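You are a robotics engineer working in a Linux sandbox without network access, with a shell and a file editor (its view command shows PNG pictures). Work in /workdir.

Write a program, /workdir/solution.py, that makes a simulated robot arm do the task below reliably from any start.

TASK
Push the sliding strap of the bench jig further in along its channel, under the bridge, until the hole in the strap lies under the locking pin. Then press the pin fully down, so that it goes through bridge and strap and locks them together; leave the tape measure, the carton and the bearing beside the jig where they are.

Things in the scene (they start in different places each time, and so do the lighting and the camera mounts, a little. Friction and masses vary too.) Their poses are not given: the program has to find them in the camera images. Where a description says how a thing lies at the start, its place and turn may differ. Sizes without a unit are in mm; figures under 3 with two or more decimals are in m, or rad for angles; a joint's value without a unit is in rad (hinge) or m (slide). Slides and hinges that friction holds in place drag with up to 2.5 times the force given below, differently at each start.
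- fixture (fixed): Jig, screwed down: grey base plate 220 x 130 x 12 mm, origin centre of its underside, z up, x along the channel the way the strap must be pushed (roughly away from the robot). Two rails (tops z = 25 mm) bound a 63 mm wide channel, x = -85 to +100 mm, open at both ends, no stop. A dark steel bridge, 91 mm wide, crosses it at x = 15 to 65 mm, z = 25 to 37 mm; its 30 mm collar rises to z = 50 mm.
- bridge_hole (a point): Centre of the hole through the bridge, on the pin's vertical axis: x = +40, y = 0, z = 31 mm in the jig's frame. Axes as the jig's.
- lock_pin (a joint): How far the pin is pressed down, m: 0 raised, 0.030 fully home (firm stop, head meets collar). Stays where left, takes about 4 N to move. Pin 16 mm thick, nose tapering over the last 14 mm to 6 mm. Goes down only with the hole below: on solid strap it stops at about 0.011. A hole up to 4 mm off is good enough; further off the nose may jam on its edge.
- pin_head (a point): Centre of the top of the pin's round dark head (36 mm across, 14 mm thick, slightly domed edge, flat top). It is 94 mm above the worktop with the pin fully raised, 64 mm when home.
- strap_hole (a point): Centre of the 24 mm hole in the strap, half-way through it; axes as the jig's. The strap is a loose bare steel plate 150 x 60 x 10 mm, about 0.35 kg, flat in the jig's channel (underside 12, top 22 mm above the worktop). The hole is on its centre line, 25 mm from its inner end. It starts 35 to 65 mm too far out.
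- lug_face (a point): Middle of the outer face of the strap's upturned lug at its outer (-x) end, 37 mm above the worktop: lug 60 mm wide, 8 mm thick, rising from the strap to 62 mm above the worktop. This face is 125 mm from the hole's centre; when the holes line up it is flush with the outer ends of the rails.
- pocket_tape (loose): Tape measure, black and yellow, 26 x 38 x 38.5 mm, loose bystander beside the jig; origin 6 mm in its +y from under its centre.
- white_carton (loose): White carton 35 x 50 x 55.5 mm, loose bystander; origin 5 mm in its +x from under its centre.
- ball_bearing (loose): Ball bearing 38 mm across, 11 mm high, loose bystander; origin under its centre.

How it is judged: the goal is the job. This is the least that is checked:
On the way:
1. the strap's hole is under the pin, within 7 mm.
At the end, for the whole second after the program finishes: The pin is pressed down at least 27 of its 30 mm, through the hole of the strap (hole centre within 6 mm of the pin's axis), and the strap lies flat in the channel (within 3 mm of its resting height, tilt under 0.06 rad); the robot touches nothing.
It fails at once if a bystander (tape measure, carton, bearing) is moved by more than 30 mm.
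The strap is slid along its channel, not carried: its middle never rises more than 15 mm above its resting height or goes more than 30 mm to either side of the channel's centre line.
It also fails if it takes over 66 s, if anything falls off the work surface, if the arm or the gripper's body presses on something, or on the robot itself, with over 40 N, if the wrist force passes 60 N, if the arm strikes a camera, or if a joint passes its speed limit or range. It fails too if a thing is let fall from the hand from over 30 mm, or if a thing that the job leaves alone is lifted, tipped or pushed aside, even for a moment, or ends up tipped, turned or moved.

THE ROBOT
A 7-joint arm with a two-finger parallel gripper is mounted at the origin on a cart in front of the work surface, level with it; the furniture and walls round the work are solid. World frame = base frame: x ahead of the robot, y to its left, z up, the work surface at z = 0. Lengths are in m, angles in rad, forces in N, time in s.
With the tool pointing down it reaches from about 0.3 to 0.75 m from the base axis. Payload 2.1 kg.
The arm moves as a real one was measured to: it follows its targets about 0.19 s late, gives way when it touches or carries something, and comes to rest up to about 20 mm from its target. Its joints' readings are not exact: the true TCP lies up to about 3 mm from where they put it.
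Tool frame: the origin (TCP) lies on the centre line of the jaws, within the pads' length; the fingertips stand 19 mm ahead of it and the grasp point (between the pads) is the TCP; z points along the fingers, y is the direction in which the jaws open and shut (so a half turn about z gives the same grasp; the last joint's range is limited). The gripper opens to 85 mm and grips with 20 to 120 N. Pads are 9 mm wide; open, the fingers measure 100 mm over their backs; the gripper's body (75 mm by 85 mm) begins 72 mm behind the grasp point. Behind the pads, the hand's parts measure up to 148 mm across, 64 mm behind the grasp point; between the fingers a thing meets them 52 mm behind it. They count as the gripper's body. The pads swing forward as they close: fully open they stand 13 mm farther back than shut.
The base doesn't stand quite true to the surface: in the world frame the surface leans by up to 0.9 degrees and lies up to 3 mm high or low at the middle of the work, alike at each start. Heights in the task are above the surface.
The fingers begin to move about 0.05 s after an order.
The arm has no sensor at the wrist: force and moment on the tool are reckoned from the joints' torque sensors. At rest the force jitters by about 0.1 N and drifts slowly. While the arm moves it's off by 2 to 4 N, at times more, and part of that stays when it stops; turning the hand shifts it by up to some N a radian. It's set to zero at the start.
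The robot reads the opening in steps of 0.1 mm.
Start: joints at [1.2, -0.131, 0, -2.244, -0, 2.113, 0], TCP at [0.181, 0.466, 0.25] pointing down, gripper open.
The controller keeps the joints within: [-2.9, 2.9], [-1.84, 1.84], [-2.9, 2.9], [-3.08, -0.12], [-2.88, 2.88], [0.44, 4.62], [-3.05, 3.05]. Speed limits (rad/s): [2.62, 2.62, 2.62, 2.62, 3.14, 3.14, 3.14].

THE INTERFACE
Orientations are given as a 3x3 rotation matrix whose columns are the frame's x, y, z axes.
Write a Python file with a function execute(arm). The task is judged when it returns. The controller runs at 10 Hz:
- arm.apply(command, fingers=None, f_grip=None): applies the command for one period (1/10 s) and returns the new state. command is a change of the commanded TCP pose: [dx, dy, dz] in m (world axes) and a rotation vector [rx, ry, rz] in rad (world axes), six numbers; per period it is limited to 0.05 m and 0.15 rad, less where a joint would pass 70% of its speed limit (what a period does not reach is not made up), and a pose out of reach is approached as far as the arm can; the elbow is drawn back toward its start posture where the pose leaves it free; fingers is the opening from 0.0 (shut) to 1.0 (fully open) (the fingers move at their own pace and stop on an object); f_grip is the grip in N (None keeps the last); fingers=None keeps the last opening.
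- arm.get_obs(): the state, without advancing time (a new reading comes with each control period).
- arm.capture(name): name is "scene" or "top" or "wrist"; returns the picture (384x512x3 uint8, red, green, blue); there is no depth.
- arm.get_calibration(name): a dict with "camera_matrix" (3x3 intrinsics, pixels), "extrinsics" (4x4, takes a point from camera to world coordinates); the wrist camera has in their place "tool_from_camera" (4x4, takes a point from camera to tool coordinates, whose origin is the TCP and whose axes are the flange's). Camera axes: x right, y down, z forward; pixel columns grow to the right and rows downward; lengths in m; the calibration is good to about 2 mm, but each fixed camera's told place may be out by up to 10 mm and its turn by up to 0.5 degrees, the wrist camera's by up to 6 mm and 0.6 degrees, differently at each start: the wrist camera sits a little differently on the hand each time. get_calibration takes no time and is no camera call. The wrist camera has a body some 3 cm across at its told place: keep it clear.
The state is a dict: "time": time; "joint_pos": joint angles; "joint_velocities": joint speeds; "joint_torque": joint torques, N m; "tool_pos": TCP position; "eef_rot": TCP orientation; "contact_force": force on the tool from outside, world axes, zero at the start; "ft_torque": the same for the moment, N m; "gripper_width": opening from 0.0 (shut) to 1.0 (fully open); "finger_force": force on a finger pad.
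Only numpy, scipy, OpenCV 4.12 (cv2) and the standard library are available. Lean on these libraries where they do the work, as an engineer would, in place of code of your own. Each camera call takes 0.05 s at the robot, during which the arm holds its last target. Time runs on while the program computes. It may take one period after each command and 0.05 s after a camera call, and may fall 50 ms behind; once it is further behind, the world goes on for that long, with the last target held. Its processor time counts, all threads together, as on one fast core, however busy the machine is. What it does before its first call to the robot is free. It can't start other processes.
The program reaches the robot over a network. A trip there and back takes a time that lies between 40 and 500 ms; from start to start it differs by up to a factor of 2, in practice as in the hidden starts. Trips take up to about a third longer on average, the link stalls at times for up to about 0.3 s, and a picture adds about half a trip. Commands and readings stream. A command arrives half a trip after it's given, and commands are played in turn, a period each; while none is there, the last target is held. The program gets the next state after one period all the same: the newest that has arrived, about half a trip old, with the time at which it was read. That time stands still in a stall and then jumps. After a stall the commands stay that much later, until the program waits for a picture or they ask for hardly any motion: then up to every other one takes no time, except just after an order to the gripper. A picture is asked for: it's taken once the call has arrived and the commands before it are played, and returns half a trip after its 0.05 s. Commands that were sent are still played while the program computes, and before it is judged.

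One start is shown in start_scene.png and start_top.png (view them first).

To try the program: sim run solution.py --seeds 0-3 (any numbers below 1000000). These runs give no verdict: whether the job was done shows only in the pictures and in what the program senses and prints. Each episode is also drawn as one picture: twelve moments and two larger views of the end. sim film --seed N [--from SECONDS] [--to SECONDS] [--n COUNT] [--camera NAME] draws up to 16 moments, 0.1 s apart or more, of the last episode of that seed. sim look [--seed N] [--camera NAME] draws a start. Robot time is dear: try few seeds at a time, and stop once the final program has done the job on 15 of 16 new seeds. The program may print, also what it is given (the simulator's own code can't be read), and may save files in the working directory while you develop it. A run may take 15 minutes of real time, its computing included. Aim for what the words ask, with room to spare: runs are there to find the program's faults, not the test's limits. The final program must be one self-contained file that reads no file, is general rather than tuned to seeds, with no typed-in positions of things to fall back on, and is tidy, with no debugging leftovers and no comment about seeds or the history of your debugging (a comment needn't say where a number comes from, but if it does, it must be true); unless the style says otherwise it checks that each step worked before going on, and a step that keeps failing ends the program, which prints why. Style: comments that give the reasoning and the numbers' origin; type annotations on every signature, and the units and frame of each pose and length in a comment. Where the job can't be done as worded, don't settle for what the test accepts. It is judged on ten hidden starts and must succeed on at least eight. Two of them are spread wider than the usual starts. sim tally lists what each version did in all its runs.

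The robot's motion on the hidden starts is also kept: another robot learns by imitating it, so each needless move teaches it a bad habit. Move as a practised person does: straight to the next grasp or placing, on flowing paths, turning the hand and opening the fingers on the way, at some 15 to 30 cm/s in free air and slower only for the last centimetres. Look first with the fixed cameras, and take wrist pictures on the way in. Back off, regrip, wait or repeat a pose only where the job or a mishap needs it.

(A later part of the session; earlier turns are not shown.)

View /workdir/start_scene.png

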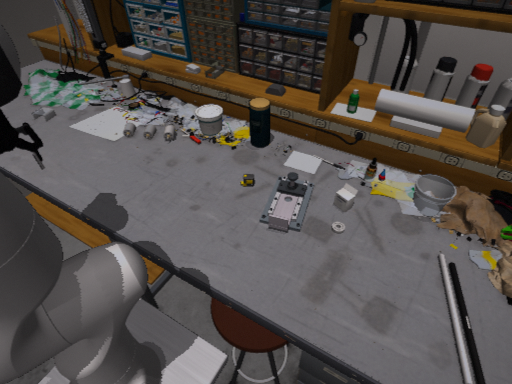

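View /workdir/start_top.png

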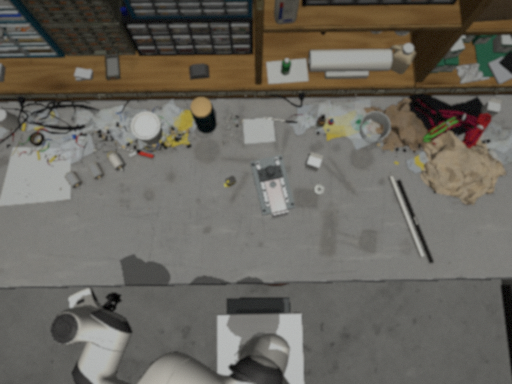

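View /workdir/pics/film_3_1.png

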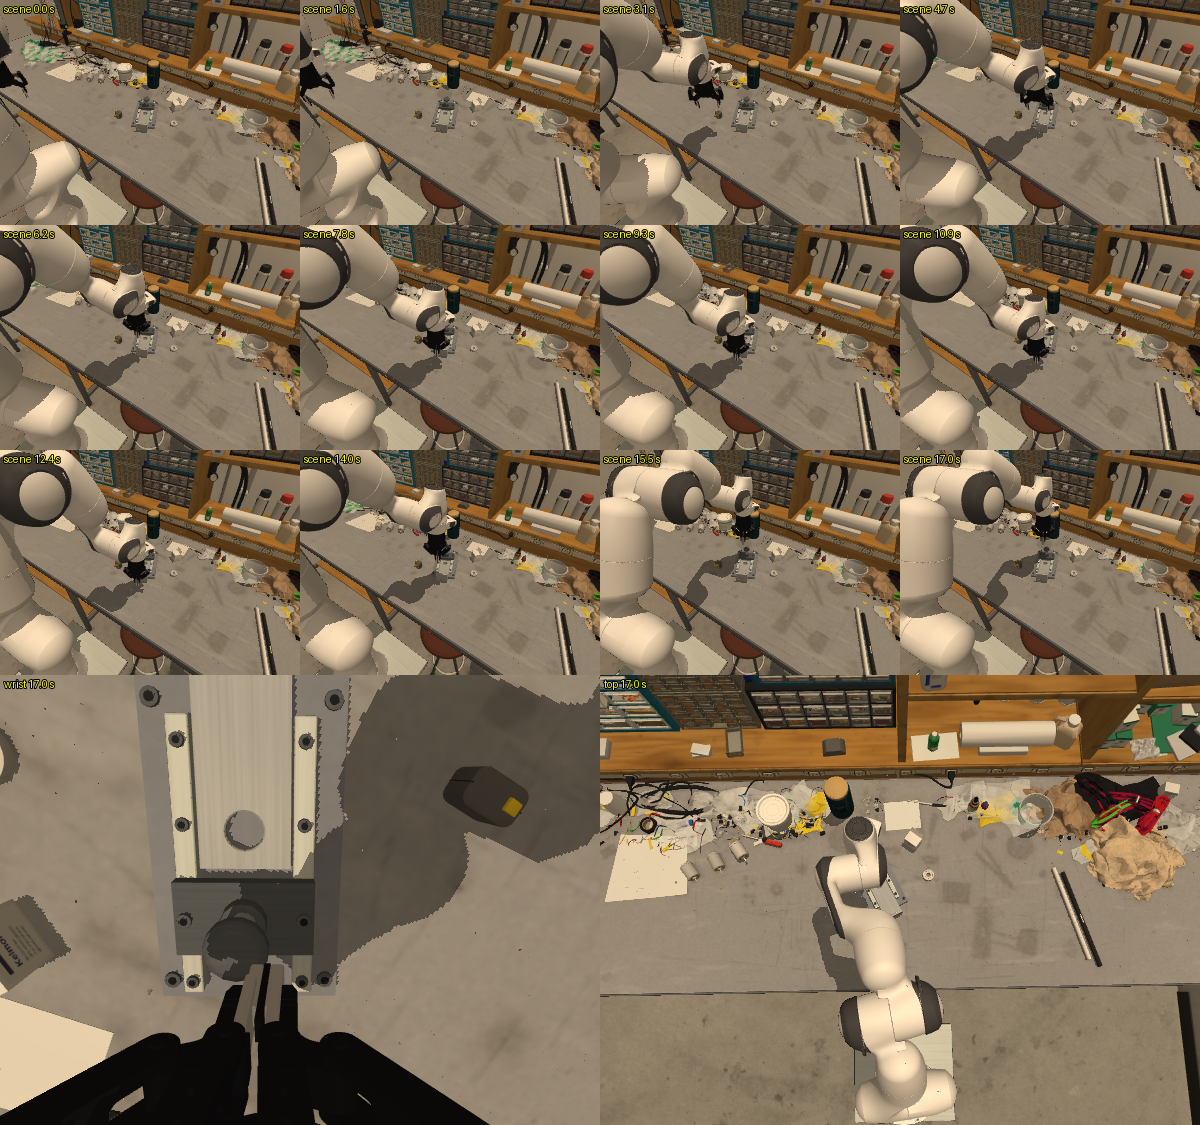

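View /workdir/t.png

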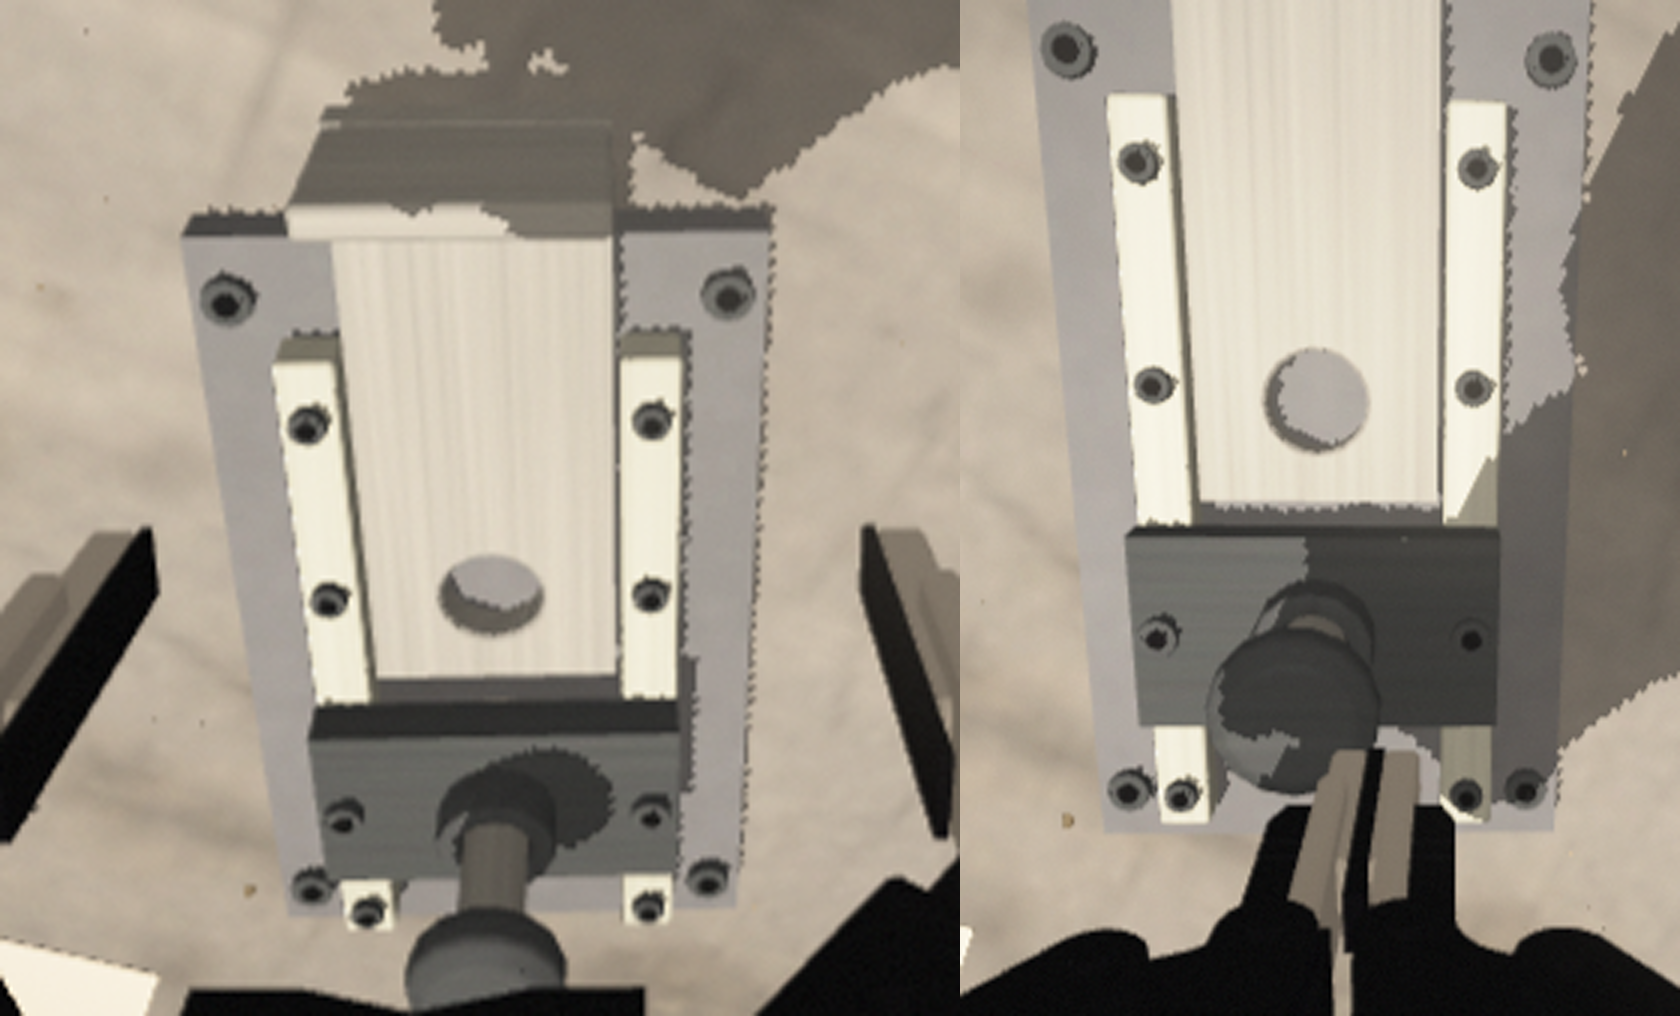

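```bash
cd /workdir; cat > geo.py <<'E'
import pickle,glob,cv2,numpy as np
from scipy.optimize import least_squares
from scipy.spatial.transform import Rotation as Rot
d=pickle.load(open(sorted(glob.glob('data/p1_*'))[-1],'rb'));K=d['cw']['camera_matrix']
A=lambda p:(np.array(p,float)+.5)/4-.5+[100,130]
B=lambda p:(np.array(p,float)-[960,0]+.5)/3-.5+[90,0]
ka=[((-110,-65,12),(182,238)),((-110,65,12),(770,230)),((110,-65,12),(288,915)),((110,65,12),(737,906)),((-85,-31.5,25),(335,362)),((-85,31.5,25),(620,358)),((-85,-45.5,25),(273,365)),((-85,45.5,25),(682,358)),((15,-45.5,37),(308,739)),((15,45.5,37),(679,731)),((65,-45.5,37),(325,879)),((65,45.5,37),(677,872))]
kb=[((110,-65,12),(1105,831)),((110,65,12),(1554,831)),((-85,-31.5,25),(1168,95)),((-85,31.5,25),(1449,101)),((-85,-45.5,25),(1107,95)),((-85,45.5,25),(1507,103)),((15,-45.5,37),(1125,536)),((15,45.5,37),(1500,541)),((65,-45.5,37),(1140,724)),((65,45.5,37),(1496,724))]
sa=[(226,304),(729,298),(306,428),(652,423),(328,603),(651,597),(343,822),(651,818),(311,893),(708,884),(367,915),(648,910)]
sb=[(1065,49),(1551,59),(1135,162),(1477,168),(1150,385),(1473,388),(1156,638),(1472,640),(1127,792),(1526,791),(1180,797),(1466,797)]
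def ref(im,p):
    g=cv2.cvtColor(im,cv2.COLOR_RGB2GRAY).astype(np.float32)
    r=cv2.GaussianBlur(np.log(g+5),(0,0),1.5)
    up=cv2.resize(cv2.getRectSubPix(r,(7,7),tuple(np.round(p))),None,fx=10,fy=10,interpolation=cv2.INTER_CUBIC)
    i,j=np.unravel_index(up.argmin(),up.shape);return np.round(p)+(np.array([j,i])+.5)/10-3.5
Ps=[];S=[]
for k,s,f,i in((ka,sa,A,0),(kb,sb,B,5)):
    X=np.array([a for a,b in k],float);u=f([b for a,b in k])
    _,r,t=cv2.solvePnP(X,u,K,None,flags=cv2.SOLVEPNP_SQPNP);r,t=cv2.solvePnPRefineLM(X,u,K,None,r,t)
    print((cv2.projectPoints(X,r,t,K,None)[0][:,0]-u).round(1).T)
    R=cv2.Rodrigues(r)[0];Ps.append(K@np.c_[R,t]);S.append(np.array([ref(d['pics'][i][0],p) for p in f(s)]))
    o=d['pics'][i][1];T=np.eye(4);T[:3,:3]=o['eef_rot'];T[:3,3]=o['tool_pos'];C=np.eye(4);C[:3,:3]=R;C[:3,3]=t[:,0]/1e3
    W=T@d['cw']['tool_from_camera']@C;print(W[:3,3],Rot.from_matrix(W[:3,:3]).as_euler('xyz',degrees=True))
X=cv2.triangulatePoints(Ps[0],Ps[1],S[0].T,S[1].T);print((X[:3]/X[3]).T.round(1))
im=d['pics'][0][0];print(cv2.cvtColor(im,cv2.COLOR_RGB2GRAY)[258:280,128:144]);print(cv2.cvtColor(im,cv2.COLOR_RGB2GRAY)[198:213,149:164])
E
python3 geo.py
cat > fk.py <<'E'
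import numpy as np
from scipy.optimize import least_squares
from scipy.spatial.transform import Rotation as Rot
DH=[(0,.333,0),(0,0,-1),(0,.316,1),(.0825,0,1),(-.0825,.384,-1),(0,0,1),(.088,0,1)]
def fk(q,L):
    T=np.eye(4)
    for (a,d,al),t in zip(DH,q):
        al*=np.pi/2;c,s,ca,sa=np.cos(t),np.sin(t),np.cos(al),np.sin(al)
        T=T@np.array([[c,-s,0,a],[s*ca,c*ca,-sa,-d*sa],[s*sa,c*sa,ca,d*ca],[0,0,0,1]])
    return T[:3,3]+T[:3,2]*L,T[:3,:3]
if __name__=='__main__':
  q=[1.2,-.131,0,-2.244,0,2.113,0];L=fk(q,0)[0][2]-.25;print(L,fk(q,L))
  for r,z in((.30,.055),(.33,.055),(.36,.055),(.33,.17),(.4,.17),(.76,.12),(.8,.12),(.83,.12)):
    for tilt in(0,10):
        def f(v):
            p,R=fk([0,v[0],0,v[1],0,v[2],0],L);return [p[0]-r,p[2]-z,R[0,2]-np.sin(np.radians(tilt))]
        s=least_squares(f,[0,-2.2,2.2]);print(r,z,tilt,s.x.round(2),round(s.cost,6))
E
python3 fk.py
```

```text
[[-0.2 -0.2  0.1 -0.3  0.1  0.1 -0.3  0.3  0.   0.   0.6 -0.2]
 [-0.2  0.1  0.2  0.   0.2  0.2 -0.3  0.  -0.2  0.   0.1 -0. ]]
[0.63646082 0.07901968 0.00231737] [-1.1751083  -1.02704119 26.51501719]
[[ 0.2 -0.4  0.3 -0.6 -0.2  0.5  0.2  0.1  0.1 -0.3]
 [-0.  -0.1  0.2  0.1 -0.2 -0.2  0.  -0.7  0.3  0.6]]
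[0.63753348 0.07745506 0.00131472] [-0.63654967 -0.91447662 26.45734612]
[[-95.5 -56.2  17.4]
 [-95.4  56.   17. ]
 [-70.4 -38.6  30.1]
 [-70.5  38.4  30.3]
 [-20.  -38.8  29.1]
 [-20.3  38.6  29.6]
 [ 40.5 -38.7  41.2]
 [ 40.1  38.6  41.7]
 [ 96.4 -56.6  15.3]
 [ 94.6  55.9  16.9]
 [ 91.7 -39.   27.4]
 [ 91.3  38.7  28. ]]
[[184 182 182 183 183 183 183 183 185 186 186 184 187 186 186 187]
 [183 183 182 181 181 180 181 181 184 183 183 184 185 186 187 189]
 [184 185 184 182 180 181 182 180 179 180 181 185 185 187 188 187]
 [186 185 183 183 182 182 180 144 134 135 174 184 186 188 189 188]
 [167 168 166 165 163 181 145  73  54  54 171 185 186 187 189 188]
 [131 132 132 131 130 141  73  21  13  10 146 183 186 188 189 187]
 [116 117 115 116 110  75  25   9   8  10 127 181 185 186 187 187]
 [116 116 115 112  77  34  13   9  13   9 103 177 184 185 186 186]
 [116 117 114  97  39  11  12   9   9  11  84 174 183 183 186 187]
 [115 115 110  61  17  10  12  10  11  12  83 173 185 183 185 185]
 [117 113  78  26  10   9  12  11  12  10  61 171 184 184 184 184]
 [113  97  37  12  10  11   7  11  10  10  43 171 184 184 183 183]
 [111  62  20  10  11  11  12  11   6  10  26 169 183 184 181 181]
 [ 79  26   9  10  11  11   8   7   7  11  11 169 181 181 180 182]
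 [ 34  14  10  11   9   7   9   8  12  10  11 144 180 180 181 183]
 [ 14  10  10  12  11  11  11   8   9   8  11 124 178 183 182 185]
 [ 11  12   9  11   9  10   9  10   7   8   7 101 175 183 185 184]
 [ 11   9   8  10  10  12  11  11   9  12  10  82 175 186 185 186]
 [ 10  10  11  10   9  10  11  10  10   8   8  82 176 186 186 188]
 [ 11   8  11  11  12   9  11   9   9  10  12  61 174 186 186 186]
 [  7   7  11  11  10   9   8  11  10  10   7  69 173 186 186 187]
 [ 10   8  11  10  12   7  12   6  11  10  11 142 181 187 186 186]]
[[161 160 161 163 163 125  81 105 113 138 157 159 160 161 160]
 [160 161 160 136 111  69  57  52  55  84 105 110 154 160 160]
 [160 161 133  88  71  72  82  81  64  58  48  51 106 119 156]
 [160 147  95  91  99  99 103 105  95  92  73  52  51  67 150]
 [159 120  98 106 108 108 108 108 107 108  99  80  57  51 110]
 [160 115 108 108 109  91  71  75  72 104 109 103  85  49  67]
 [160 121 112 111  84  53  32  38  33  71 105  87  99  71  56]
 [155 118 110  99  52  31  32  30  29  36  80  90 107  82  60]
 [156 117 108  93  45  31  28  33  30  31  46 102 109  88 104]
 [159 131 112 102  66  35  32  29  30  32  65 104 109  92 123]
 [158 152 116 110  95  52  33  33  32  51  93 107 109 106 144]
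 [159 160 138 117 108  92  83  69  82  90 103 106 119 142 159]
 [162 159 155 147 126 108 105  99 105 105 104 120 149 162 162]
 [163 159 160 159 151 142 133 132 122 130 139 149 161 164 163]
 [162 159 157 161 161 159 155 153 149 154 158 163 162 163 163]]
0.2795828326787826 (array([0.18118313, 0.46603048, 0.25      ]), array([[ 3.62357754e-01,  9.32039086e-01,  5.36783494e-17],
       [ 9.32039086e-01, -3.62357754e-01, -1.50689897e-16],
       [-1.58140502e-16,  1.21415374e-16, -1.00000000e+00]]))
0.3 0.055 0 [-0.28 -3.04  2.76] 0.0
0.3 0.055 10 [-0.33 -3.18  3.02] 0.0
0.33 0.055 0 [-0.19 -2.95  2.75] 0.0
0.33 0.055 10 [-0.24 -3.09  3.03] 0.0
0.36 0.055 0 [-0.11 -2.85  2.74] 0.0
0.36 0.055 10 [-0.15 -3.    3.02] 0.0
0.33 0.17 0 [-0.56 -2.86  2.3 ] 0.0
0.33 0.17 10 [-0.72 -3.02  2.48] 0.0
0.4 0.17 0 [-0.32 -2.66  2.34] 0.0
0.4 0.17 10 [-0.43 -2.82  2.57] 0.0
0.76 0.12 0 [ 0.83 -1.17  2.  ] 0.0
0.76 0.12 10 [ 0.67 -1.5   2.35] 0.0
0.8 0.12 0 [ 1.1  -0.69  1.79] 0.0
0.8 0.12 10 [ 0.82 -1.24  2.24] 0.0
0.83 0.12 0 [ 1.23 -0.47  1.7 ] 0.000304
0.83 0.12 10 [ 0.97 -0.98  2.12] 0.0
```

```bash
cd /workdir; cat > solution.py <<'E'
"""Slide the jig's strap under the bridge and lock it with the pin.

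Plan: find the jig roughly from the top camera, fly in behind the strap's lug, fix jig and
strap from one wrist picture, push the lug with the shut fingertips, measure what is left and
finish the push, then swing over the lug onto the pin and press it to its stop.

Units are m, rad, N and s; pictures are measured in pixels (px). Frames:
  world  the robot's base: x ahead, y left, z up
  jig    origin under the middle of the base plate, x the way the strap is pushed, z up
  tool   origin at the TCP, z along the fingers, y the way the jaws open
A pose is a 4x4 matrix; `a_from_b` takes a point from frame b to frame a.
"""
from dataclasses import dataclass
from typing import Any

import cv2
import numpy as np
from scipy.interpolate import BSpline
from scipy.optimize import least_squares
from scipy.spatial import cKDTree
from scipy.spatial.transform import Rotation, Slerp

Array = np.ndarray
cv2.setNumThreads(1)  # processor time of all threads is charged together

# Jig dimensions from the task's description (m, jig frame).
BASE_HALF_LENGTH, BASE_HALF_WIDTH, BASE_TOP = 0.110, 0.065, 0.012
RAIL_START, RAIL_END, CHANNEL_HALF_WIDTH = -0.085, 0.100, 0.0315
BRIDGE_START, BRIDGE_END, BRIDGE_HALF_WIDTH = 0.015, 0.065, 0.0455
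STRAP_HALF_WIDTH, STRAP_TOP, HOLE_RADIUS = 0.030, 0.022, 0.012
LUG_TOP, LUG_THICKNESS = 0.062, 0.008
PIN_X, PIN_RAISED, PIN_HOME = 0.040, 0.094, 0.064

# Dark sockets of the jig's twelve screws (m, jig frame), measured in wrist pictures
# against the dimensions above. Unlike edges, they look the same in light and in shadow.
SCREWS = np.array([(x, side * y, z) for side in (-1, 1) for x, y, z in (
    (-0.096, 0.056, 0.0165), (0.096, 0.056, 0.0165), (-0.070, 0.0385, 0.029),
    (-0.020, 0.0385, 0.029), (0.092, 0.0385, 0.029), (0.040, 0.0385, 0.041))])
SOCKET_RADIUS = 0.0025

# Fingers, from the task's description (m, tool frame).
TIP = np.array([0.0, 0.0, 0.019])  # middle of the shut fingertips
PAD_HALF_WIDTH = 0.0045
OPEN_PAD_CORNERS = np.array([(-PAD_HALF_WIDTH, y, 0.019 - 0.013) for y in (0.0425, -0.0425)])

PERIOD = 0.1
FREE_SPEED, PUSH_SPEED, PRESS_SPEED, ACCELERATION = 0.28, 0.06, 0.04, 0.6  # m/s, m/s^2
PUSH_HEIGHT = 0.036
STRAP_TOLERANCE = 0.002


class StepFailed(Exception):
    """A step did not work and cannot be put right."""


# ---------------------------------------------------------------- geometry

def make_pose(rotation: Rotation, position: Array) -> Array:
    """Pose from a rotation and a position (m), both in the parent frame."""
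    pose = np.eye(4)
    pose[:3, :3], pose[:3, 3] = rotation.as_matrix(), position
    return pose


def transform(a_from_b: Array, points: Array) -> Array:
    """Points (..., 3; m) of frame b in frame a."""
    return np.asarray(points) @ a_from_b[:3, :3].T + a_from_b[:3, 3]


@dataclass
class Picture:
    rgb: Array
    intrinsics: Array  # 3x3, px
    world_from_camera: Array

    @property
    def log_grey(self) -> Array:
        """Log brightness, in which a contrast is the same in light and in shadow."""
        return np.log(cv2.cvtColor(self.rgb, cv2.COLOR_RGB2GRAY).astype(np.float32) + 10)

    def project(self, points: Array) -> Array:
        """Pixels (..., 2; column, row) of points (..., 3; m, world)."""
        rays = transform(np.linalg.inv(self.world_from_camera), points) @ self.intrinsics.T
        return rays[..., :2] / rays[..., 2:]


def sample(image: Array, pixels: Array) -> Array:
    """Bilinear values of an image at a 2-D grid of pixels (rows, columns, 2)."""
    return cv2.remap(image, pixels.astype(np.float32), None, cv2.INTER_LINEAR,
                     borderMode=cv2.BORDER_REPLICATE)


# ---------------------------------------------------------------- seeing

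def find_jig(picture: Picture) -> tuple[Array, float]:
    """Rough world_from_jig from a fixed camera, and the match's correlation."""
    cell, half = 0.005, 25
    xs, ys = np.arange(0.25, 0.95, cell), np.arange(-0.55, 0.55, cell)
    plan = np.stack(np.broadcast_arrays(xs[None, :], ys[:, None], 0.028), axis=-1)
    view = sample(picture.log_grey, picture.project(plan))
    view -= view.mean()
    grid_x, grid_y = np.meshgrid(*2 * [np.arange(-half, half + 1) * cell])
    best = (-1.0, 0.0, (0, 0))
    for yaw in np.radians(np.arange(-64, 65, 4)):
        x = grid_x * np.cos(yaw) + grid_y * np.sin(yaw)
        y = np.abs(grid_y * np.cos(yaw) - grid_x * np.sin(yaw))
        shade = np.zeros(x.shape, np.float32)
        shade[(x < BRIDGE_START) & (y < STRAP_HALF_WIDTH)] = 0.5
        shade[(x > RAIL_START) & (x < RAIL_END)
              & (y > CHANNEL_HALF_WIDTH) & (y < BRIDGE_HALF_WIDTH)] = 1.0
        shade[(x > BRIDGE_START) & (x < BRIDGE_END) & (y < BRIDGE_HALF_WIDTH)] = -1.2
        plate = ((np.abs(x) < BASE_HALF_LENGTH) & (y < BASE_HALF_WIDTH)).astype(np.float32)
        scores = cv2.matchTemplate(view, cv2.GaussianBlur(shade, (0, 0), 0.7),
                                   cv2.TM_CCOEFF_NORMED, mask=plate)
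        _, score, _, place = cv2.minMaxLoc(np.nan_to_num(scores, posinf=0.0))
        best = max(best, (score, yaw, place))
    score, yaw, (column, row) = best
    position = np.array([xs[column + half], ys[row + half], 0.0])
    return make_pose(Rotation.from_euler("z", yaw), position), score


def calibrate_wrist(rgb: Array, intrinsics: Array, tool_from_camera: Array) -> Array:
    """tool_from_camera, shifted so that the open pads' corners fall where they are seen."""
    grey = cv2.cvtColor(rgb, cv2.COLOR_RGB2GRAY)
    reach, zoom = 24, 4

    def expected(shift: Array) -> Array:
        return Picture(rgb, intrinsics, tool_from_camera).project(OPEN_PAD_CORNERS - shift)

    seen = []
    for centre, inward in zip(np.round(expected(np.zeros(3))), (1, -1)):
        patch = cv2.resize(cv2.getRectSubPix(grey, (2 * reach + 1,) * 2, tuple(centre)),
                           None, fx=zoom, fy=zoom, interpolation=cv2.INTER_LINEAR)
        _, labels = cv2.connectedComponents((patch < np.percentile(patch, 2) + 22).astype(np.uint8))
        on_border = labels[-1][labels[-1] > 0]
        if on_border.size == 0:
            return tool_from_camera
        rows, columns = np.nonzero(labels == np.bincount(on_border).argmax())
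        corner = np.argmin(rows - 0.5 * inward * columns)
        seen.append(centre - reach + (np.array([columns[corner], rows[corner]]) + 0.5) / zoom - 0.5)
    fit = least_squares(lambda shift: (expected(shift) - seen).ravel(), np.zeros(3), x_scale=1e-3)
    print("calib", np.round(seen, 1).tolist(), (fit.x * 1e3).round(1), fit.fun.round(1))
    if np.linalg.norm(fit.x) > 0.011 or np.abs(fit.fun).max() > 2.5:
        return tool_from_camera
    return make_pose(Rotation.identity(), fit.x) @ tool_from_camera


def find_sockets(picture: Picture, radius: float) -> Array:
    """Pixels (n, 2) of the round dark spots of about the given radius (px)."""
    blurred = cv2.GaussianBlur(picture.log_grey, (0, 0), 0.65 * radius)
    dx, dy, dxx, dyy, dxy = (cv2.Sobel(blurred, cv2.CV_32F, i, j, scale=scale) for i, j, scale in (
        (1, 0, 1 / 8), (0, 1, 1 / 8), (2, 0, 1 / 4), (0, 2, 1 / 4), (1, 1, 1 / 4)))
    # The Hessian's smaller eigenvalue is large only on spots, not on lines or edges.
    spot = ((dxx + dyy) / 2 - np.hypot((dxx - dyy) / 2, dxy)) * radius ** 2
    rows, columns = np.nonzero((spot == cv2.dilate(spot, np.ones((7, 7)))) & (spot > 0.15))
    return np.array([np.array([c, r]) + 0 for r, c in zip(rows, columns)], float).reshape(-1, 2) + np.array([
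        [(spot[r, c - 1] - spot[r, (c + 1) % 512]) / (2 * (spot[r, c - 1] - 2 * spot[r, c] + spot[r, (c + 1) % 512])),
         (spot[r - 1, c] - spot[(r + 1) % 384, c]) / (2 * (spot[r - 1, c] - 2 * spot[r, c] + spot[(r + 1) % 384, c]))]
        for r, c in zip(rows, columns)]).reshape(-1, 2)


def fit_jig(picture: Picture, guess: Array, rough: bool) -> Array | None:
    """world_from_jig from the screws in a wrist picture, or None if too few are found."""
    span, yaw_span, turn_sigma, needed = (0.045, 9.0, 0.02, 6) if rough else (0.009, 0.0, 0.004, 3)
    distance = np.linalg.norm(picture.world_from_camera[:3, 3] - transform(guess, [-0.07, 0, 0.03]))
    spots = find_sockets(picture, SOCKET_RADIUS * picture.intrinsics[0, 0] / distance)
    if len(spots) < needed:
        return None
    nearest = cKDTree(spots)

    def moved(change: Array) -> Array:
        return guess @ make_pose(Rotation.from_rotvec(change[3:]), change[:3])

    steps = np.arange(-span, span + 1e-6, 0.003)
    shifts = np.stack(np.meshgrid(steps, steps, [0.0]), axis=-1).reshape(-1, 3)
    votes = []
    for yaw in np.radians(np.arange(-yaw_span, yaw_span + 0.1, 1.5)):
        screws = Rotation.from_euler("z", yaw).apply(SCREWS) + shifts[:, None]
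        misses, _ = nearest.query(picture.project(transform(guess, screws)), distance_upper_bound=7)
        cost = (np.minimum(misses, 7) ** 2).sum(axis=1)
        votes.append((cost.min(), *shifts[cost.argmin()], 0.0, 0.0, yaw))
    change = np.array(min(votes)[1:])

    weights = 0.5 / np.array([span, span, 0.005, turn_sigma, turn_sigma, 0.1 if rough else turn_sigma])
    for gate in (7.0, 3.0, 2.0):
        misses, index = nearest.query(picture.project(transform(moved(change), SCREWS)))
        found = misses < gate
        if found.sum() < needed:
            return None

        def residuals(trial: Array) -> Array:
            pixels = picture.project(transform(moved(trial), SCREWS[found]))
            return np.r_[(pixels - spots[index[found]]).ravel(), trial * weights]

        fit = least_squares(residuals, change, loss="soft_l1", x_scale=1e-3, ftol=1e-4)
        change = fit.x
    print("fit", found.sum(), "of", len(spots), np.sqrt(np.mean(fit.fun[:-6] ** 2)).round(2), (change[:3] * 1e3).round(1), np.degrees(change[3:]).round(2))
    return moved(change)


def measure_strap(picture: Picture, world_from_jig: Array, low: float, high: float,
                  hole_in_view: bool) -> tuple[float, float]:
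    """How far the strap still has to go (m, between low and high), and the edges' contrast."""
    along = np.linspace(-1, 1, 24)[:, None]
    across = along * [0, STRAP_HALF_WIDTH - 0.003, 0]
    x_axis, y_axis = np.eye(3)[:2]
    edges = [(across + [RAIL_START, 0, z], x_axis) for z in (BASE_TOP, LUG_TOP)]
    edges += [(along * [0, 0, 0.018] + [RAIL_START, side * STRAP_HALF_WIDTH, 0.04], y_axis) for side in (-1, 1)]
    if hole_in_view:
        for middle in (0, np.pi):
            angle = middle + along[:, 0]
            radial = np.c_[np.cos(angle), np.sin(angle), 0 * angle]
            edges.append((HOLE_RADIUS * radial + [PIN_X, 0, STRAP_TOP], radial))
    offsets = np.arange(low, high, 0.00025)
    image = np.log(cv2.GaussianBlur(picture.rgb.astype(np.float32), (0, 0), 0.6) + 10)
    score = np.zeros(len(offsets))
    parts = []
    for points, normal in edges:
        placed = points - offsets[:, None, None] * x_axis
        inner, outer = (sample(image, picture.project(transform(world_from_jig, placed + side * 0.0007 * normal))) for side in (-1, 1))
        parts.append(np.tanh(np.linalg.norm(outer - inner, axis=-1) / 0.25).mean(axis=1))
    score = np.mean(parts, axis=0)
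    print("strap parts", [(round(offsets[p.argmax()] * 1e3, 1), round(float(p.max()), 2)) for p in parts])
    return float(offsets[score.argmax()]), float(score.max())


# ---------------------------------------------------------------- moving

class Hand:
    """Steers the middle of the shut fingertips ("the tip") along smooth paths."""

    def __init__(self, arm: Any) -> None:
        self.arm = arm
        self.state = arm.get_obs()
        self.target = self.tip  # commanded tip, m, world
        self.rotation = Rotation.from_matrix(self.state["eef_rot"])  # commanded, world

    @property
    def pose(self) -> Array:
        """Measured world_from_tool."""
        return make_pose(Rotation.from_matrix(self.state["eef_rot"]), self.state["tool_pos"])

    @property
    def tip(self) -> Array:
        """Measured tip (m, world)."""
        return transform(self.pose, TIP)

    def step(self, target: Array, rotation: Rotation, fingers: float | None = None) -> None:
        """One period toward a tip position (m, world) and a tool rotation (world)."""
        shift = (target - rotation.apply(TIP)) - (self.target - self.rotation.apply(TIP))
        turn = (rotation * self.rotation.inv()).as_rotvec()
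        self.state = self.arm.apply(np.r_[shift, turn], fingers=fingers, f_grip=60.0)
        self.target, self.rotation = target, rotation

    def hold(self, periods: int) -> None:
        for _ in range(periods):
            self.step(self.target, self.rotation)

    def glide(self, via: Array, rotation: Rotation | None = None, fingers: float | None = None,
              slow_for: float = 0.0, slow_speed: float = PUSH_SPEED, end_speed: float = 0.0) -> None:
        controls = np.vstack([self.target, via])
        degree = min(2, len(controls) - 1)
        knots = np.r_[[0] * degree, np.linspace(0, 1, len(controls) - degree + 1), [1] * degree]
        path = BSpline(knots, controls, degree)(np.linspace(0, 1, 400))
        gone = np.r_[0, np.cumsum(np.linalg.norm(np.diff(path, axis=0), axis=1))]
        middle = (gone[1:] + gone[:-1]) / 2
        left = gone[-1] - middle
        speed = np.sqrt(np.minimum.reduce([
            np.full_like(left, FREE_SPEED ** 2), 2 * ACCELERATION * middle,
            slow_speed ** 2 + 2 * ACCELERATION * np.maximum(left - slow_for, 0),
            end_speed ** 2 + 2 * ACCELERATION * left]))
        times = np.r_[0, np.cumsum(np.diff(gone) / speed)]
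        turning = Slerp([0, 1], Rotation.concatenate([self.rotation, rotation if rotation is not None else self.rotation]))
        count = int(np.ceil(times[-1] / PERIOD))
        for done in np.interp(np.linspace(0, times[-1], count + 1)[1:], times, gone):
            point = np.array([np.interp(done, gone, axis) for axis in path.T])
            self.step(point, turning(min(done / gone[-1], 1.0)), fingers)

    def look(self) -> Array:
        self.hold(3)
        rgb = self.arm.capture("wrist")
        self.state = self.arm.get_obs()
        return rgb


def execute(arm: Any) -> None:
    top = arm.get_calibration("top")
    jig, score = find_jig(Picture(arm.capture("top"), top["camera_matrix"], top["extrinsics"]))
    print("top", jig[:3, 3], score)
    hand = Hand(arm)
    view = transform(jig, [-0.150, 0, 0.135])
    lean = np.interp(np.hypot(*view[:2]), [0.34, 0.42], np.radians([3, 10]))
    down = Rotation.from_euler("xy", [np.pi, -lean])
    middle = (hand.target + view) / 2
    middle[:2] *= (np.hypot(*hand.target[:2]) + np.hypot(*view[:2])) / 2 / np.hypot(*middle[:2])
    hand.glide([middle, view], Rotation.from_matrix(jig[:3, :3]) * down)
    rgb = hand.look()
    wrist = arm.get_calibration("wrist")
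    K = wrist["camera_matrix"]
    tfc = calibrate_wrist(rgb, K, wrist["tool_from_camera"])
    pic = Picture(rgb, K, hand.pose @ tfc)
    jig = fit_jig(pic, jig, True)
    s, q = measure_strap(pic, jig, 0.015, 0.085, True)
    print("s", s, q, "sag", ((hand.tip - hand.target) * 1e3).round(1))
    lug = RAIL_START - s - PAD_HALF_WIDTH
    end = RAIL_START - PAD_HALF_WIDTH - 0.002
    hand.glide(transform(jig, [(lug - 0.018, 0, 0.08), (lug - 0.018, 0, PUSH_HEIGHT), (lug + 0.002, 0, PUSH_HEIGHT), (end, 0, PUSH_HEIGHT)]),
               Rotation.from_matrix(jig[:3, :3]) * down, 0.0, slow_for=s + 0.015)
    for _ in range(4):
        pic = Picture(hand.look(), K, hand.pose @ tfc)
        pic.world_from_camera = hand.pose @ tfc
        jig = fit_jig(pic, jig, False)
        tip = transform(np.linalg.inv(jig), hand.tip)
        s = RAIL_START - tip[0] - PAD_HALF_WIDTH
        s2, q = measure_strap(pic, jig, s - 0.008, s + 0.008, False)
        print("tip", (tip * 1e3).round(1), "s", round(s * 1e3, 1), round(s2 * 1e3, 1), q, "sag", ((hand.tip - hand.target) @ jig[:3, :3] * 1e3).round(1))
        if s < STRAP_TOLERANCE:
            break
        hand.glide([hand.target + s * jig[:3, 0]], slow_for=1, slow_speed=0.03)
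    sag = hand.tip - hand.target
    hand.glide(transform(jig, [(-0.108, 0, 0.05), (-0.095, 0, 0.125), (PIN_X, 0, 0.135), (PIN_X, 0, 0.11), (PIN_X, 0, PIN_RAISED)]) - sag,
               slow_for=0.02, slow_speed=PRESS_SPEED, end_speed=PRESS_SPEED)
    f0 = hand.state["contact_force"][2]
    for _ in range(16):
        if hand.state["contact_force"][2] - f0 > 18:
            break
        hand.step(hand.target - PRESS_SPEED * PERIOD * jig[:3, 2] * (1 if _ < 10 else 0.6), hand.rotation)
    hand.hold(6)
    print("pressed", (transform(np.linalg.inv(jig), hand.tip) * 1e3).round(1), hand.state["contact_force"].round(1))
    hand.glide([transform(jig, [PIN_X, 0, 0.12])])
    hand.look()
    print("jig", jig.tolist())
E
cat > mkdev.py <<'E'
src=open('solution.py').read()
open('dev.py','w').write(src+'''

import pickle as _p, time as _t
_exec=execute
class _Rec:
    def __init__(s,a): s.a=a; s.log=[]; s.pics=[]; s.cum=np.zeros(3)
    def apply(s,c,**k):
        o=s.a.apply(c,**k); s.cum=s.cum+c[:3]; s.log.append(dict(o,cum=s.cum)); return o
    def get_obs(s): return s.a.get_obs()
    def get_calibration(s,n): return s.a.get_calibration(n)
    def capture(s,n):
        im=s.a.capture(n); s.pics.append((n,im,s.a.get_obs(),len(s.log))); return im
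def execute(arm):
    r=_Rec(arm)
    try: _exec(r)
    finally:
        f=f'/workdir/data/r_{_t.time():.1f}.pkl'; print(f)
        _p.dump(dict(log=r.log,pics=r.pics,cal={n:arm.get_calibration(n) for n in('top','scene','wrist')}),open(f,'wb'))
''')
E
cat > t1.py <<'E'
import pickle,glob,time
from solution import *
d=pickle.load(open(sorted(glob.glob('data/p1_*'))[-1],'rb'));K=d['cw']['camera_matrix']
t=time.time();tfc=calibrate_wrist(d['pics'][0][0],K,d['cw']['tool_from_camera']);print(time.time()-t)
x,y,a=d['jig'];J=make_pose(Rotation.from_euler('z',a),[x,y,0])
for i in (0,1,5):
    im,o,_=d['pics'][i];p=Picture(im,K,make_pose(Rotation.from_matrix(o['eef_rot']),o['tool_pos'])@tfc)
    t=time.time();J=fit_jig(p,J,i==0);print(J[:3,3],time.time()-t)
    t=time.time();print(measure_strap(p,J,.015,.085,True),time.time()-t)
d=pickle.load(open(sorted(glob.glob('data/p0_*'))[0],'rb'))
for s in range(30):
    r=[]
    for n in('top','scene'):
        c=d['c_'+n];t=time.time();J,sc=find_jig(Picture(cv2.imread(f'looks/{n}_{s}.png')[...,::-1].copy(),c['camera_matrix'],c['extrinsics']))
        r+=[J[0,3],J[1,3],np.degrees(np.arctan2(J[1,0],J[0,0])),sc]
    print(s,np.round(r,2),round(time.time()-t,2))
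E
python3 t1.py
```

```text
calib [[136.9, 262.6], [316.1, 261.9]] [-1.1 -3.9  3.5] [-0.  -0.3  0.   0.3]
0.009531259536743164
fit 12 of 82 0.33 [  5.2 -16.   -0.4] [-1.03 -0.29 -0.51]
[ 6.33911856e-01  8.21405378e-02 -3.64579761e-04] 0.09044623374938965
strap parts [(np.float64(33.3), 0.73), (np.float64(57.5), 0.81), (np.float64(54.8), 0.96), (np.float64(29.5), 1.0), (np.float64(56.5), 0.97), (np.float64(20.0), 0.73)]
(0.056750000000000037, 0.5630866885185242) 0.016320228576660156
fit 6 of 58 0.27 [0. 0. 0.] [ 0.  0. -0.]
[ 6.33911856e-01  8.21405378e-02 -3.64579761e-04] 0.01963949203491211
strap parts [(np.float64(33.3), 0.77), (np.float64(57.5), 0.84), (np.float64(54.0), 0.97), (np.float64(28.8), 0.99), (np.float64(36.5), 0.73), (np.float64(79.8), 0.84)]
(0.033250000000000016, 0.43914544582366943) 0.016013383865356445
fit 12 of 57 0.59 [-0.4 -2.2 -0.7] [0.02 0.03 0.01]
[ 0.63458922  0.07996892 -0.00100205] 0.026423215866088867
strap parts [(np.float64(18.3), 0.02), (np.float64(69.8), 0.01), (np.float64(15.8), 0.13), (np.float64(15.0), 0.99), (np.float64(54.8), 0.98), (np.float64(57.0), 0.86)]
(0.056750000000000037, 0.3943718373775482) 0.016117572784423828
0 [  0.67  -0.04 -28.     0.94   0.67  -0.04 -28.     0.8 ] 0.29
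1 [ 0.66  0.11 28.    0.91  0.6   0.06 24.    0.78] 0.3
2 [  0.7   -0.08 -24.     0.89   0.66  -0.1  -28.     0.74] 0.29
3 [ 0.61 -0.    4.    0.94  0.56 -0.04  4.    0.74] 0.3
4 [  0.55   0.03 -24.     0.92   0.54   0.   -24.     0.8 ] 0.3
5 [  0.54   0.15 -12.     0.91   0.48   0.1  -12.     0.76] 0.3
6 [ 0.65  0.04 -8.    0.9   0.59 -0.01 -4.    0.75] 0.15
7 [  0.65   0.26 -16.     0.92   0.56   0.2  -16.     0.78] 0.15
8 [5.7e-01 5.0e-02 2.0e+01 9.1e-01 5.2e-01 1.0e-02 1.6e+01 7.8e-01] 0.15
9 [ 0.55 -0.09 12.    0.9   0.53 -0.1  16.    0.76] 0.15
10 [  0.62  -0.02 -20.     0.93   0.57  -0.07 -20.     0.79] 0.15
11 [ 5.9e-01 -2.0e-02 -2.8e+01  8.8e-01  5.7e-01 -6.0e-02 -3.2e+01  7.7e-01] 0.15
12 [  0.66   0.24 -20.     0.92   0.65   0.22 -20.     0.82] 0.15
13 [  0.68   0.17 -12.     0.93   0.65   0.17 -16.     0.79] 0.15
14 [ 6.2e-01  1.0e-02  2.0e+01  9.4e-01  5.7e-01 -2.0e-02  2.0e+01  7.9e-01] 0.15
15 [  0.61   0.12 -24.     0.9    0.57   0.11 -28.     0.82] 0.15
16 [  0.62  -0.1   -8.     0.9    0.58  -0.12 -12.     0.74] 0.16
17 [ 6.6e-01  1.0e-02 -8.0e+00  9.1e-01  6.0e-01 -2.0e-02 -1.2e+01  7.5e-01] 0.16
18 [  0.52   0.17 -28.     0.94   0.47   0.13 -28.     0.79] 0.16
19 [  0.61   0.21 -24.     0.95   0.59   0.16 -28.     0.83] 0.16
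20 [ 0.62 -0.03  4.    0.81  0.57 -0.07  4.    0.71] 0.18
21 [  0.56   0.13 -24.     0.94   0.55   0.07 -28.     0.8 ] 0.16
22 [ 0.61 -0.04  8.    0.91  0.59 -0.06  8.    0.76] 0.17
23 [  0.69   0.16 -24.     0.89   0.67   0.11 -28.     0.81] 0.16
24 [ 0.61 -0.13  4.    0.88  0.54 -0.14  4.    0.76] 0.16
25 [  0.63  -0.12  -8.     0.84   0.52  -0.   -64.     0.69] 0.17
26 [ 0.68 -0.12 12.    0.94  0.65 -0.14 12.    0.77] 0.15
27 [  0.62   0.04 -12.     0.91   0.58   0.   -12.     0.76] 0.15
28 [ 6.8e-01  6.0e-02 -2.4e+01  8.9e-01  6.4e-01  1.0e-02 -2.4e+01  7.8e-01] 0.15
29 [  0.62   0.04 -12.     0.9    0.58   0.02 -12.     0.76] 0.15
```

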